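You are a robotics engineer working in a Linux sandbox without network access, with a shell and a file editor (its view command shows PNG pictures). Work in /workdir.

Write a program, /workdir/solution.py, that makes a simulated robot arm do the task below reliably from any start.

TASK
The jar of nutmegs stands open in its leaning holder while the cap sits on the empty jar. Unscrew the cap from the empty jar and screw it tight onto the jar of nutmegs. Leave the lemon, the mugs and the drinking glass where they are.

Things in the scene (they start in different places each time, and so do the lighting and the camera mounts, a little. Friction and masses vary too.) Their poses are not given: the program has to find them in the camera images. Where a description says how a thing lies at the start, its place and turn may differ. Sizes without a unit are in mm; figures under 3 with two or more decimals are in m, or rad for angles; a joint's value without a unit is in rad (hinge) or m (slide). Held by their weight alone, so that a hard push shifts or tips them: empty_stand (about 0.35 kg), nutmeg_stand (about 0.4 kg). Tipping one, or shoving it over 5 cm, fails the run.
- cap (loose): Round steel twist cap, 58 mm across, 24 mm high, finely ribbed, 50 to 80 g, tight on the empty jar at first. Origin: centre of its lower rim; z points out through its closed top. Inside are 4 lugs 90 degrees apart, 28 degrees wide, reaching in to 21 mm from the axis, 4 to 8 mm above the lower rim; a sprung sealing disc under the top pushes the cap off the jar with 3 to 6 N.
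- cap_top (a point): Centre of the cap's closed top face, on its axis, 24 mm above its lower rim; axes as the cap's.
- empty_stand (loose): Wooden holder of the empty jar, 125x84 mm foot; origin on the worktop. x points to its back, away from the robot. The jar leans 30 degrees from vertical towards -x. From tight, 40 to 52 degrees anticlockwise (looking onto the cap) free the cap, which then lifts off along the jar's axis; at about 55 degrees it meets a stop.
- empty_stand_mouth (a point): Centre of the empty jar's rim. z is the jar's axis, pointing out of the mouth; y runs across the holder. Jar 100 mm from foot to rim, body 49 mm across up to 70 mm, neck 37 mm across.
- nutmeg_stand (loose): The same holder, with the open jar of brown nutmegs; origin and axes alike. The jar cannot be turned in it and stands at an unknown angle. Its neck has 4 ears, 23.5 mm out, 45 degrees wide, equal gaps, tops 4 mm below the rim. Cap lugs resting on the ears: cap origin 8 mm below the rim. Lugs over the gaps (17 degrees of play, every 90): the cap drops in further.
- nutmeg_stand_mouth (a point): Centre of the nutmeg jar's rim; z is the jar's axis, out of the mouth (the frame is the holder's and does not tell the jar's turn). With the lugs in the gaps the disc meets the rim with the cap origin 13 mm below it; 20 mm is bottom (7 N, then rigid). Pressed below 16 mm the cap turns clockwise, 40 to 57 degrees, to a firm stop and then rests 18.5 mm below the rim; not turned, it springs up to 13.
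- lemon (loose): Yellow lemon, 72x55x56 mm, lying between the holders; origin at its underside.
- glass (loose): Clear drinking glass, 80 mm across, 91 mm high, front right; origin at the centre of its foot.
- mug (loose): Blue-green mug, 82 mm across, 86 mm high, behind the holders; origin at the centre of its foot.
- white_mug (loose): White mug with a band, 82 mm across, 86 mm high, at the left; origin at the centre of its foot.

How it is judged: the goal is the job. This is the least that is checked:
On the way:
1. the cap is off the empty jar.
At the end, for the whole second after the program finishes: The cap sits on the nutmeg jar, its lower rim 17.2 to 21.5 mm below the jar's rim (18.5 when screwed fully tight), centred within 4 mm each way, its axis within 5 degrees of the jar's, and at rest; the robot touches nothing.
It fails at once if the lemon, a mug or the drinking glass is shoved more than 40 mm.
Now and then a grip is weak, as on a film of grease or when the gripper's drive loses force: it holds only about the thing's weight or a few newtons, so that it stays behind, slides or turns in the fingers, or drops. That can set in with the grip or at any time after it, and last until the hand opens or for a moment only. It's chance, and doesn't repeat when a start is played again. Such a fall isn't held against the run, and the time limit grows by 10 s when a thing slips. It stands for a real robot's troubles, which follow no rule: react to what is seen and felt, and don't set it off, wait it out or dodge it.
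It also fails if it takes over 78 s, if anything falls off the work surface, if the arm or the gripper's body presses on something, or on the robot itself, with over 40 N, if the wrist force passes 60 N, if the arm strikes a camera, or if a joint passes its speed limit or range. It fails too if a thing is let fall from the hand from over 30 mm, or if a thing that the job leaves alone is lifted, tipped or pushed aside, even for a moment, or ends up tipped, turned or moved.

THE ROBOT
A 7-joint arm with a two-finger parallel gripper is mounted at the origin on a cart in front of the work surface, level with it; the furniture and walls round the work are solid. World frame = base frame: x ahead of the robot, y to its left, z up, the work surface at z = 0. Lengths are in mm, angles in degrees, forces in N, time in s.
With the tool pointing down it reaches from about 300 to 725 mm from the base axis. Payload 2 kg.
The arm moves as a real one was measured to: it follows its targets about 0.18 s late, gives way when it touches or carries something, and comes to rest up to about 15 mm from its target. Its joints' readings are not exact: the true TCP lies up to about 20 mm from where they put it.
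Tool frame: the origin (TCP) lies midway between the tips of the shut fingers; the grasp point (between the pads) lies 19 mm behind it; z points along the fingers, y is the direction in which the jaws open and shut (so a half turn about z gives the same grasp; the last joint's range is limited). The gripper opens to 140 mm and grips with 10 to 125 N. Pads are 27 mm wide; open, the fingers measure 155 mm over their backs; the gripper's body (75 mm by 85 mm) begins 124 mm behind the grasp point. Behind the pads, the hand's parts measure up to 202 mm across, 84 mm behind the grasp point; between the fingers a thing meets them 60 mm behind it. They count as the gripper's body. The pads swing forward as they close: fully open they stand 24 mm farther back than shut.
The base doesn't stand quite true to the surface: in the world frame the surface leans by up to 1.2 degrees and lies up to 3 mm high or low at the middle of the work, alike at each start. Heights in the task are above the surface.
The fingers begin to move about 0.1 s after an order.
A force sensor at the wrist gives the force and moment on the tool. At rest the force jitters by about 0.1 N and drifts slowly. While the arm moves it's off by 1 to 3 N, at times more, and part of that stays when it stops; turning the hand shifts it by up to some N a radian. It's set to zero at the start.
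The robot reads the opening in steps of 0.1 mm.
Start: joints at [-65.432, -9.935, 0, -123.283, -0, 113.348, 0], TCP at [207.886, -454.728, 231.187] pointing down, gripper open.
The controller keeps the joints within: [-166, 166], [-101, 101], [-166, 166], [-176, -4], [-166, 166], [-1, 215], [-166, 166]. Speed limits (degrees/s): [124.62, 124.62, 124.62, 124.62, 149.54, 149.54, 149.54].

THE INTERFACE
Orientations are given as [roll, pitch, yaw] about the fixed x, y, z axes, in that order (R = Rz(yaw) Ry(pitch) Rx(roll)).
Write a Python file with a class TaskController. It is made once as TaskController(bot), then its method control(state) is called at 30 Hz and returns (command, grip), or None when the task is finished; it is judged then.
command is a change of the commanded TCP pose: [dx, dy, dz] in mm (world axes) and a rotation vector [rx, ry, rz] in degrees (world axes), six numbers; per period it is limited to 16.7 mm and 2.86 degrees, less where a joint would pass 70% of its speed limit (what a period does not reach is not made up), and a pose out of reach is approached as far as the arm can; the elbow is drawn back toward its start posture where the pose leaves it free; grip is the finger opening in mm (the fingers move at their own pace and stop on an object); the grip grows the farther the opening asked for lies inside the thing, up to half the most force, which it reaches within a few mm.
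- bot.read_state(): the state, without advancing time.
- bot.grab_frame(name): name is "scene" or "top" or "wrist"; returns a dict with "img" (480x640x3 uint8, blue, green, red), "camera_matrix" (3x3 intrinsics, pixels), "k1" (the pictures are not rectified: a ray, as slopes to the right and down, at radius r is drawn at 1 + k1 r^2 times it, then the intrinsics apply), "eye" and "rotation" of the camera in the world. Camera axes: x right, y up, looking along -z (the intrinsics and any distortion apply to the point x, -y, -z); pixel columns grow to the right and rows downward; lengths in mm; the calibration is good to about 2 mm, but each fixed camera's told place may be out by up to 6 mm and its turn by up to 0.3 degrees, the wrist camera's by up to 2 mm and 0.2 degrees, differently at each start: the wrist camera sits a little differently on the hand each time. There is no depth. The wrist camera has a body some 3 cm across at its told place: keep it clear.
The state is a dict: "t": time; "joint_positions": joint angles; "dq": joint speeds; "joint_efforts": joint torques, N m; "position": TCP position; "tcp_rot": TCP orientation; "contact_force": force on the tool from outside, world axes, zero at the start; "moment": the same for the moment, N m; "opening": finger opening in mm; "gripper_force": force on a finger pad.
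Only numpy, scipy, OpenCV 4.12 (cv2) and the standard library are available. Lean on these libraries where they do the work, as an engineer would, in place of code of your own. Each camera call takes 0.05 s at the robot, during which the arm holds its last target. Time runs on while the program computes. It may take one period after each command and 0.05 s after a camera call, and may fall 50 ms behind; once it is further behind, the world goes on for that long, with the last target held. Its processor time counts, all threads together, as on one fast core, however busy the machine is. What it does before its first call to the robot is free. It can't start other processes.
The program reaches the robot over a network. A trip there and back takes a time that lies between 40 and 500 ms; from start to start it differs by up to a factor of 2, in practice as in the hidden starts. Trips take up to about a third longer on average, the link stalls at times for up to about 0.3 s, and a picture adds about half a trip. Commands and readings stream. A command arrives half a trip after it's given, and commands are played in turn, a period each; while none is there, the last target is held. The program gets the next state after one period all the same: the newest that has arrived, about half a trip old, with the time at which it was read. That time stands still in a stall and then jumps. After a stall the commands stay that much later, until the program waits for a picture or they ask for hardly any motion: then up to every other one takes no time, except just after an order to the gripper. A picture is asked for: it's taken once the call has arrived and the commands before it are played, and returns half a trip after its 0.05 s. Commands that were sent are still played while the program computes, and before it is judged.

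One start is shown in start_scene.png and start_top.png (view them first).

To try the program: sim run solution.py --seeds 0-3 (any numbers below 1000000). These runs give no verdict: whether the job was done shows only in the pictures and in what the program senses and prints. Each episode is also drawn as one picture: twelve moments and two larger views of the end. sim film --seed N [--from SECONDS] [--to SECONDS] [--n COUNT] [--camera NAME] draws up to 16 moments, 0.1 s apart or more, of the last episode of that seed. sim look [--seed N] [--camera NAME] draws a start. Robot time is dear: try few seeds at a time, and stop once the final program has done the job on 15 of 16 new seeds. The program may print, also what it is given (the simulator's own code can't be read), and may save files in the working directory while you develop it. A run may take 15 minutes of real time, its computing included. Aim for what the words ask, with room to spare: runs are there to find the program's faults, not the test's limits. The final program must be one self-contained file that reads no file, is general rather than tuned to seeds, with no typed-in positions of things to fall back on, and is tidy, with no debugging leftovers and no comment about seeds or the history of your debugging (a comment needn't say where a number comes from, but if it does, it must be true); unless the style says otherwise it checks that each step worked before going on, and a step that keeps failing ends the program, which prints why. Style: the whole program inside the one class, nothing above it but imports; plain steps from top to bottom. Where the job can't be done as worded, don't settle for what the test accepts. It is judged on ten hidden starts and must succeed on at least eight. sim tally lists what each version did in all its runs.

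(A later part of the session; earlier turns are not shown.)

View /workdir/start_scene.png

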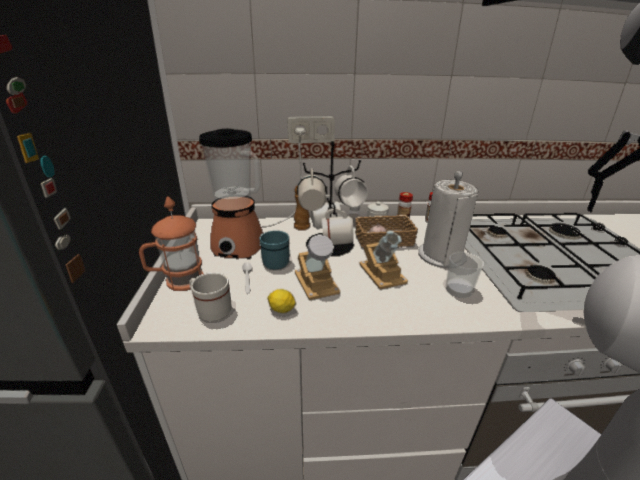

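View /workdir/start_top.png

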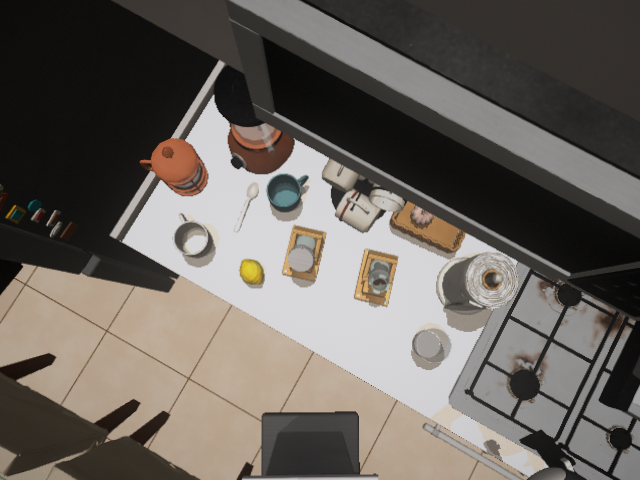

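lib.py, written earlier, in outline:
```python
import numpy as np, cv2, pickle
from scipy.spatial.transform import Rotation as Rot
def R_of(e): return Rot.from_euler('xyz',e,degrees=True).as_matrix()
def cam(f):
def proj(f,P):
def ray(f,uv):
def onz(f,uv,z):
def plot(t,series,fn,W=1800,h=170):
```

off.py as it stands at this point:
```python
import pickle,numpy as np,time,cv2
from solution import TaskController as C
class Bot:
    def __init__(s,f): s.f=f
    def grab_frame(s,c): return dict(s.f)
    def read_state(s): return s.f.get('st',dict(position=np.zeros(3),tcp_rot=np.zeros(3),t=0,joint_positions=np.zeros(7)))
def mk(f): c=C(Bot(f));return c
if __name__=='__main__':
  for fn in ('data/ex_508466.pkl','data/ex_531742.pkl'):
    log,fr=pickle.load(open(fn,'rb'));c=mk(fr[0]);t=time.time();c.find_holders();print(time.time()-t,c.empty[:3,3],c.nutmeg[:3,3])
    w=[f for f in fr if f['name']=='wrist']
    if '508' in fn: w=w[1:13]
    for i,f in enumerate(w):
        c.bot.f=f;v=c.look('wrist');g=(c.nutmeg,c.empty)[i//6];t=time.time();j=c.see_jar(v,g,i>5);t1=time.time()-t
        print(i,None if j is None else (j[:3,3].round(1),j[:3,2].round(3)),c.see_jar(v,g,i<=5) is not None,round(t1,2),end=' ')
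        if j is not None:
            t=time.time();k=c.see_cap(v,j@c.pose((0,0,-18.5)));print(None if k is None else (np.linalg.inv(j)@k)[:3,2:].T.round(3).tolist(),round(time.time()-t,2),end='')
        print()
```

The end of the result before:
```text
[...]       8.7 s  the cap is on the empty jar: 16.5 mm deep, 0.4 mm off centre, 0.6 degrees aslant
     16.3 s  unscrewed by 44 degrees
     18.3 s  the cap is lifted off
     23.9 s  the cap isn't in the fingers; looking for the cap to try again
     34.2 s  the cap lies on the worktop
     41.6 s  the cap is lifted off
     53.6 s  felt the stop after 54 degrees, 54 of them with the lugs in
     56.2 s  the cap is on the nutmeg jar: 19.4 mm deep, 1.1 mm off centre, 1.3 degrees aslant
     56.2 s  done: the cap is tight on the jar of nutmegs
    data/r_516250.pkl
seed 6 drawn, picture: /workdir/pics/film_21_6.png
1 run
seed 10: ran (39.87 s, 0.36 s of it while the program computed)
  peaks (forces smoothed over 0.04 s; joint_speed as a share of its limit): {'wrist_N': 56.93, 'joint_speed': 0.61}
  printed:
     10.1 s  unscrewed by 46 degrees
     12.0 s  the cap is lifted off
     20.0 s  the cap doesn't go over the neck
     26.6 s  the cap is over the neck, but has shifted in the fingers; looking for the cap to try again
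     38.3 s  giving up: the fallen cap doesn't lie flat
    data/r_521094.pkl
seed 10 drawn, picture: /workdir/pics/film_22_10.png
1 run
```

```bash
cd /workdir; python3 pl.py data/r_521094.pkl 15 40; python3 -c "
from lib import *
L,V,F=pickle.load(open('data/r_521094.pkl','rb'))
print([(round(l['t'],2),l['contact_force'].round().tolist(),l['position'].round().tolist()) for l in L if np.linalg.norm(l['contact_force'])>9][::2])"
```

View /workdir/v.png

View /workdir/pics/film_22_10.png

```text
[(36.49, [-24.0, -4.0, 18.0], [499.0, -438.0, 215.0]), (36.55, [-21.0, -2.0, 16.0], [499.0, -439.0, 216.0]), (36.62, [-22.0, -4.0, 20.0], [499.0, -439.0, 217.0]), (36.68, [-26.0, -5.0, 27.0], [500.0, -440.0, 217.0]), (36.75, [-28.0, -7.0, 30.0], [500.0, -441.0, 216.0]), (36.82, [-28.0, -9.0, 33.0], [501.0, -442.0, 215.0]), (36.89, [-29.0, -10.0, 33.0], [501.0, -444.0, 211.0]), (36.96, [-30.0, -11.0, 37.0], [501.0, -446.0, 206.0]), (37.02, [-35.0, -12.0, 42.0], [501.0, -447.0, 203.0]), (37.08, [-42.0, -9.0, 32.0], [502.0, -448.0, 203.0]), (37.16, [-48.0, -9.0, 21.0], [502.0, -449.0, 205.0]), (37.23, [-49.0, -10.0, 11.0], [502.0, -449.0, 207.0]), (37.28, [-49.0, -11.0, 13.0], [502.0, -450.0, 208.0]), (37.35, [-49.0, -11.0, 15.0], [502.0, -451.0, 209.0]), (37.42, [-48.0, -11.0, 18.0], [502.0, -453.0, 211.0]), (37.48, [-48.0, -12.0, 19.0], [503.0, -454.0, 212.0]), (37.56, [-48.0, -11.0, 19.0], [503.0, -455.0, 213.0]), (37.62, [-47.0, -11.0, 18.0], [503.0, -455.0, 213.0]), (37.69, [-46.0, -11.0, 17.0], [503.0, -456.0, 214.0]), (37.75, [-44.0, -11.0, 18.0], [503.0, -456.0, 214.0]), (37.83, [-44.0, -10.0, 17.0], [503.0, -456.0, 214.0]), (37.89, [-44.0, -10.0, 15.0], [503.0, -456.0, 214.0]), (37.95, [-45.0, -11.0, 16.0], [503.0, -456.0, 214.0]), (38.02, [-45.0, -11.0, 17.0], [503.0, -456.0, 214.0]), (38.08, [-45.0, -12.0, 17.0], [503.0, -456.0, 214.0]), (38.15, [-45.0, -12.0, 18.0], [503.0, -456.0, 214.0]), (38.22, [-45.0, -12.0, 17.0], [503.0, -456.0, 214.0]), (38.29, [-45.0, -12.0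, 18.0], [503.0, -456.0, 213.0])]
```

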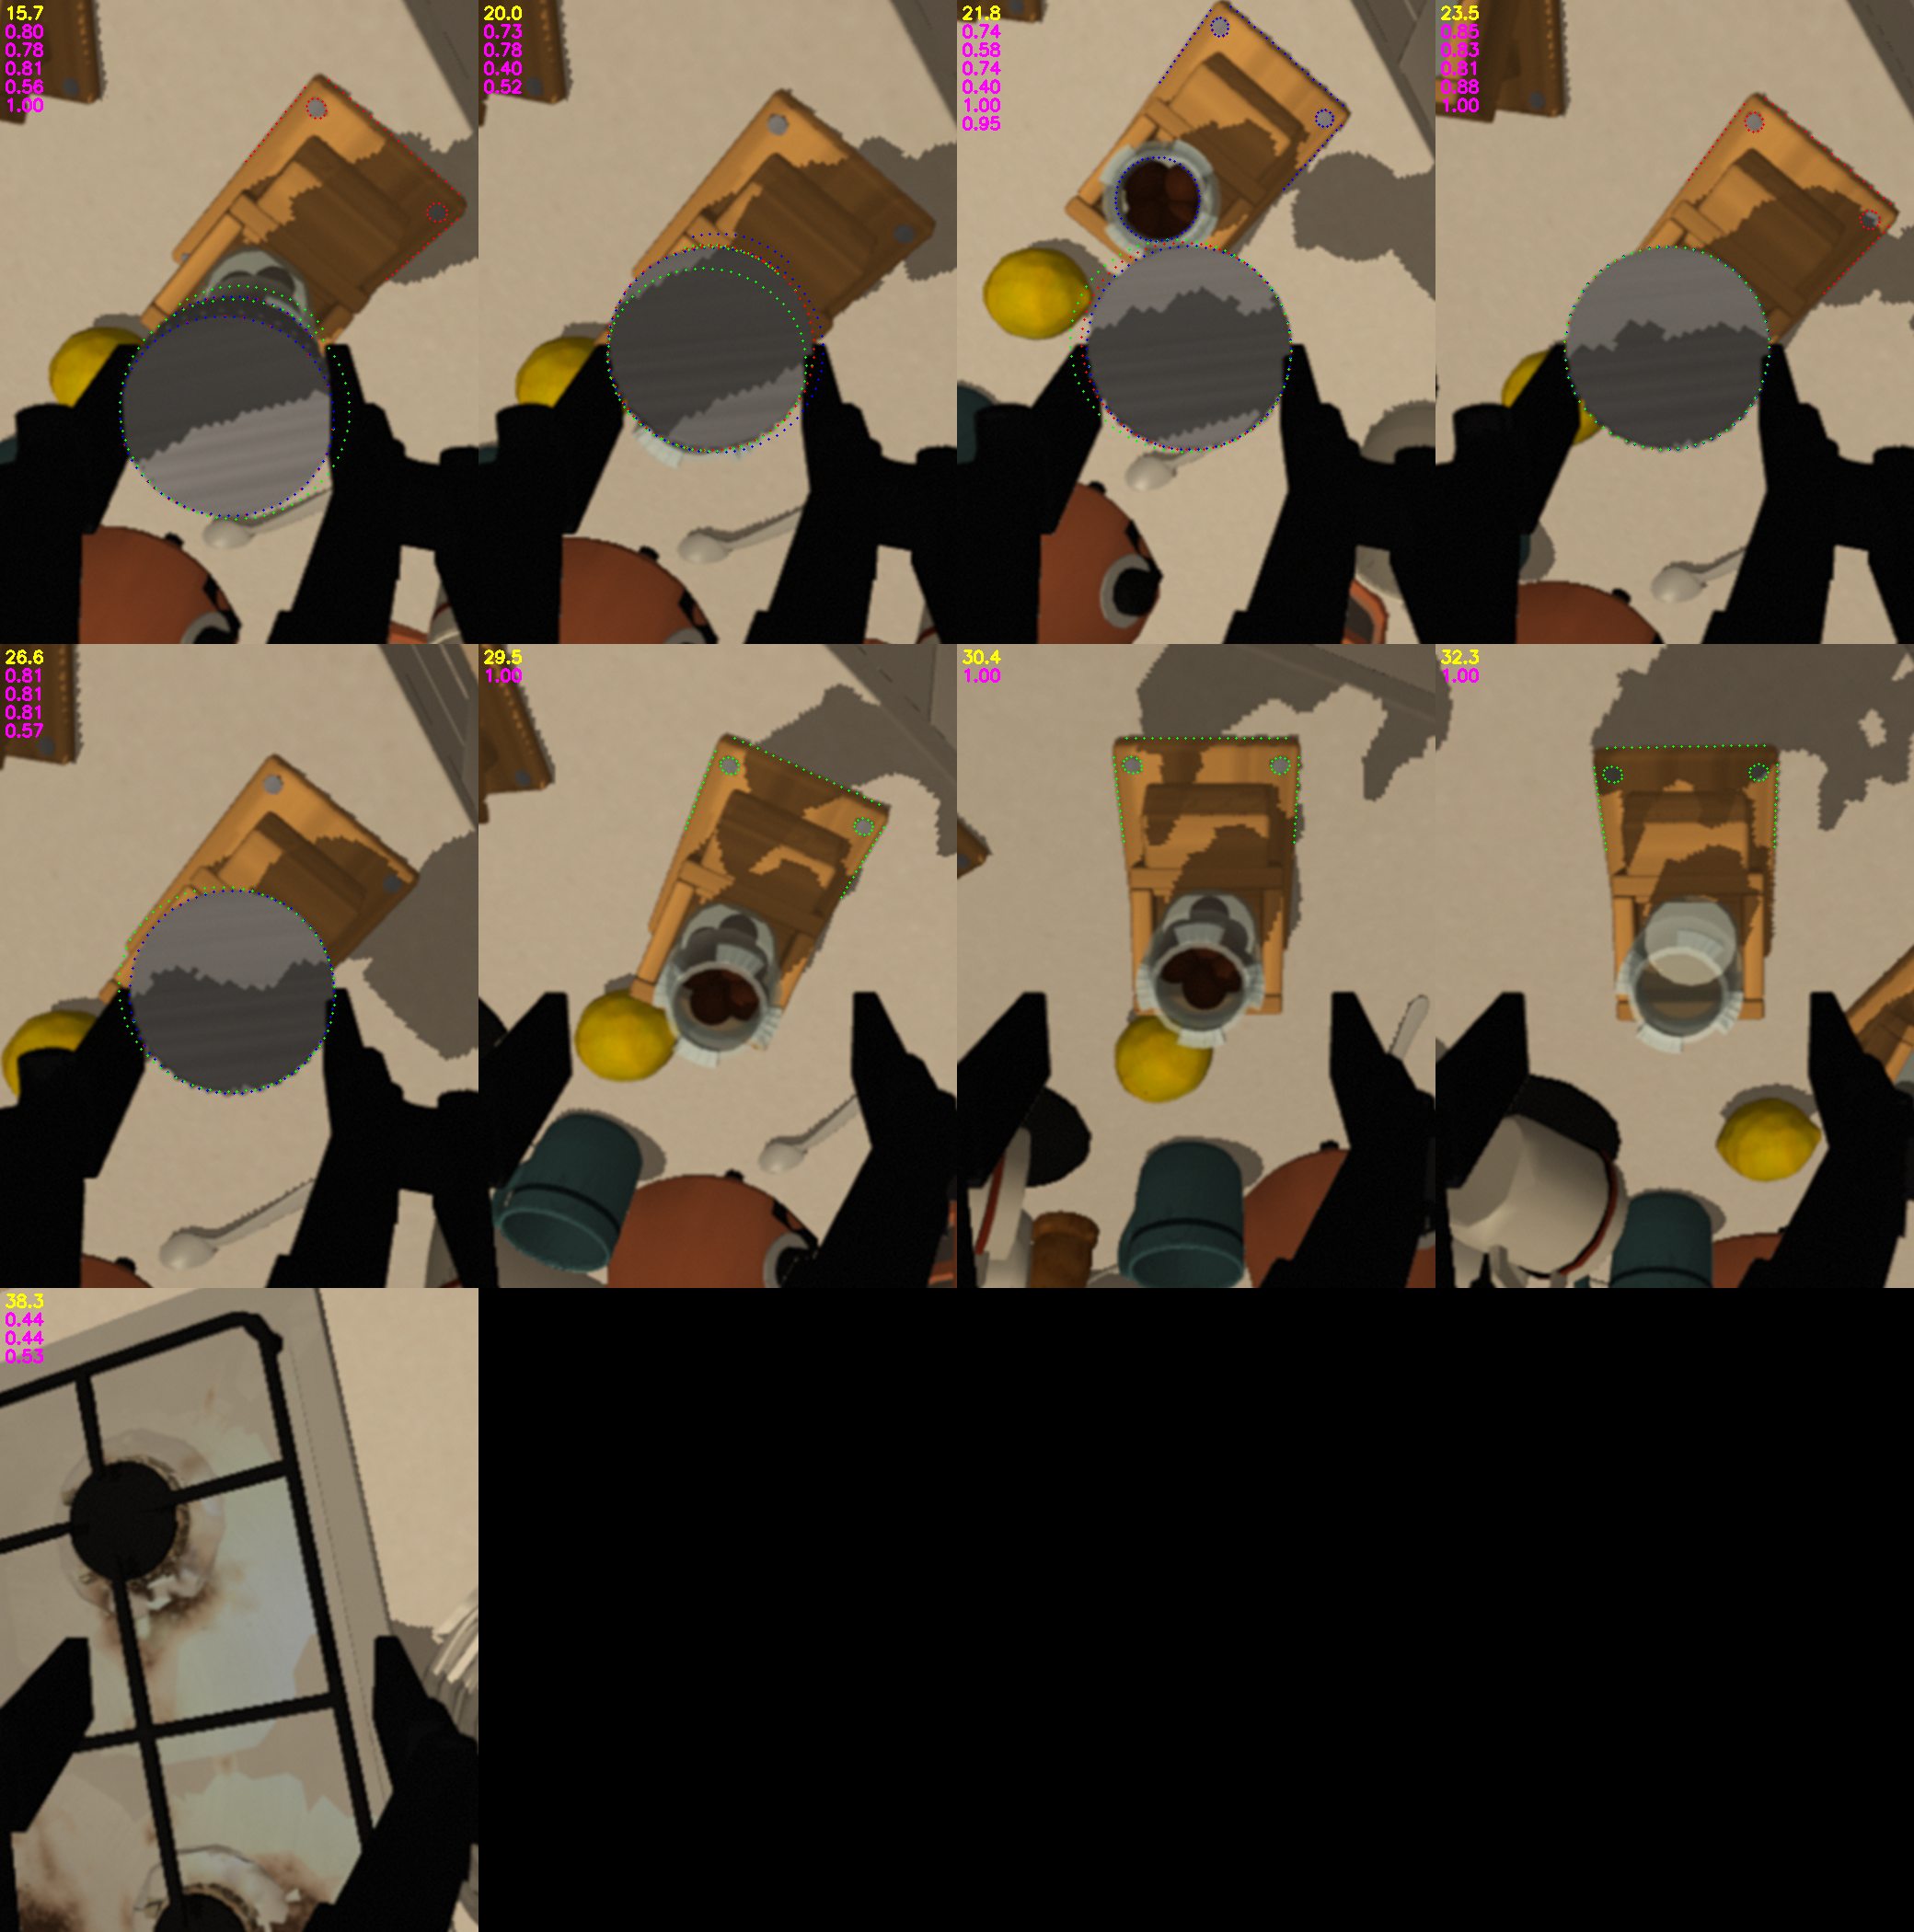

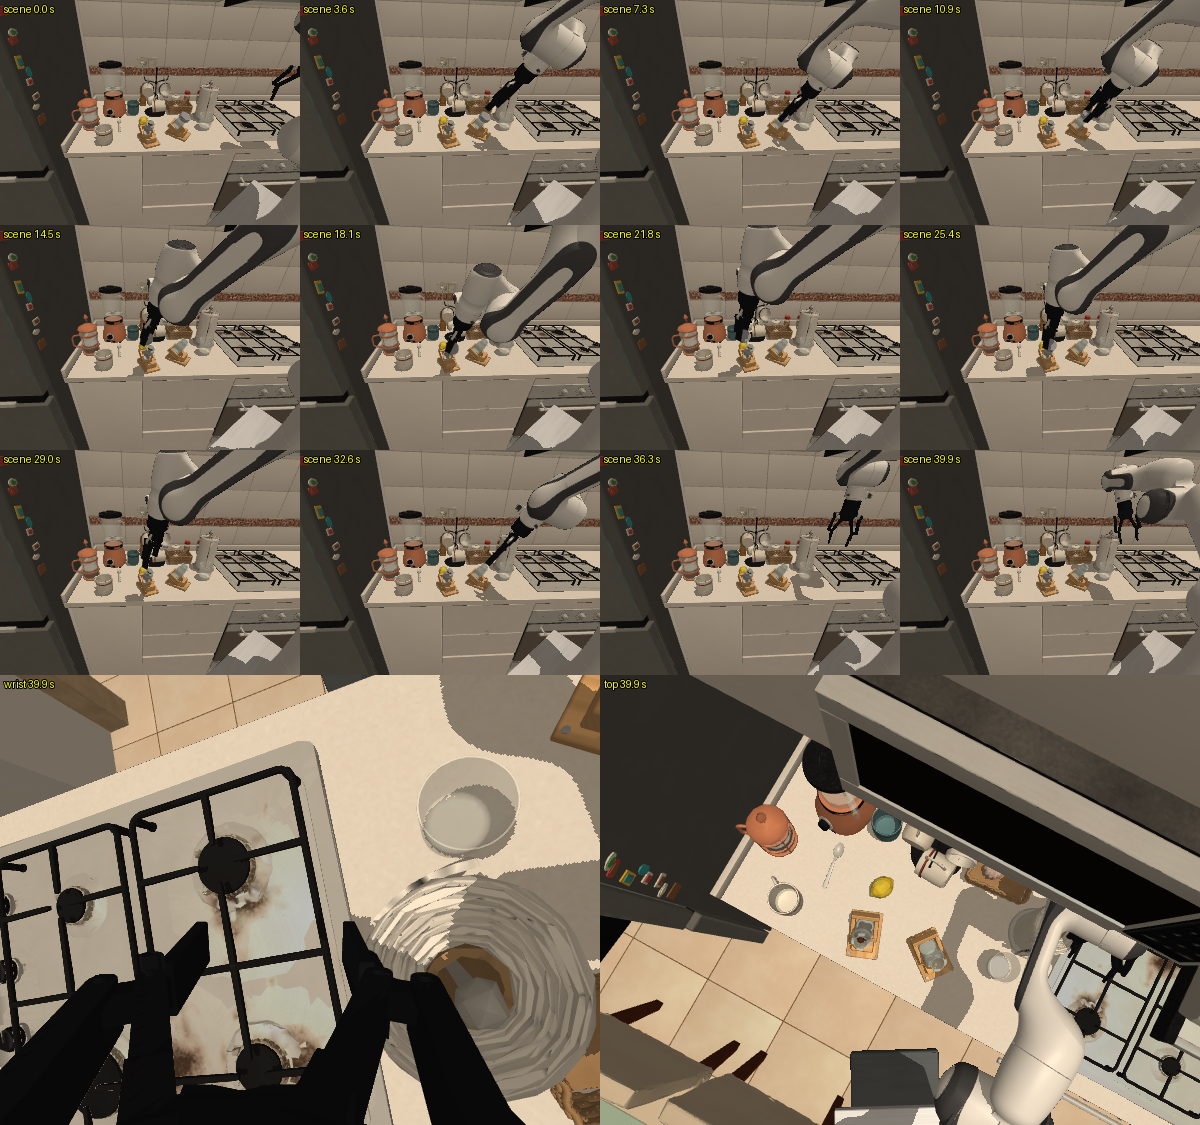

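```bash
cd /workdir; cat > seat.py <<'E'
from off import *
import glob,sys
inv=np.linalg.inv
for fn in sys.argv[1:]:
    L,V,F=pickle.load(open(fn,'rb'));c=mk(V[0]);c.bot.f=V[-1];w=c.look('wrist');l=L[-1]
    j=c.see_foot(w,l['nut'],24)
    k=None if j is None else c.see_cap(w,j@c.pose((0,0,-15)))
    if k is None: continue
    E=inv(j)@k;S=[l for l in L if l['pf']>6.5][-1];print(fn,E[:3,3].round(1),'top',(E[:3,3]+24*E[:3,2]).round(1),(E[:2,2]*57).round(1),'F',(S['w'][:3]@j[:3,:3]).round(1),'spin',round(np.degrees(np.arctan2(*(inv(S['nut'])@S['hand']@S['held'])[1::-1,0]))))
E
OMP_NUM_THREADS=1 python3 seat.py data/r_*.pkl;  python3 pl.py data/r_533367.pkl 30 40
```

View /workdir/p.png

```text
data/r_506055.pkl [ -1.1  -0.2 -18.6] top [-0.7 -0.5  5.4] [ 1.  -0.8] F [ 2.8 -0.7  6.3] spin -71
data/r_507302.pkl [ -2.   -0.3 -18.6] top [-1.8 -0.4  5.4] [ 0.6 -0.4] F [ 1.8 -0.8  6.4] spin -40
data/r_516250.pkl [ -1.   -0.4 -19.4] top [-0.6 -0.8  4.6] [ 1.  -0.7] F [3.5 0.9 7. ] spin -13
data/r_518138.pkl [ -0.4  -1.2 -19.3] top [-0.3 -1.   4.7] [0.4 0.3] F [2.6 0.2 7.3] spin 35
data/r_531742.pkl [  0.4   0.5 -19.4] top [0.9 0.7 4.6] [1.1 0.4] F [ 2.7 -1.3  6. ] spin -80
data/r_531984.pkl [  0.   -0.4 -18.9] top [ 0.2 -0.7  5.1] [ 0.3 -0.8] F [2.6 0.4 6.7] spin -63
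data/r_533047.pkl [ -1.7   1.2 -17. ] top [-1.9  0.5  7. ] [-0.5 -1.7] F [2.6 0.  6.2] spin -18
data/r_533367.pkl [ -1.9   1.  -18.8] top [-1.6  0.9  5.2] [ 0.7 -0.3] F [ 2.6 -0.3  6.4] spin -20
data/r_533917.pkl [ -2.   -1.7 -17.9] top [-1.5 -2.3  6.1] [ 1.2 -1.5] F [ 1.9 -0.8  5.7] spin -7
```

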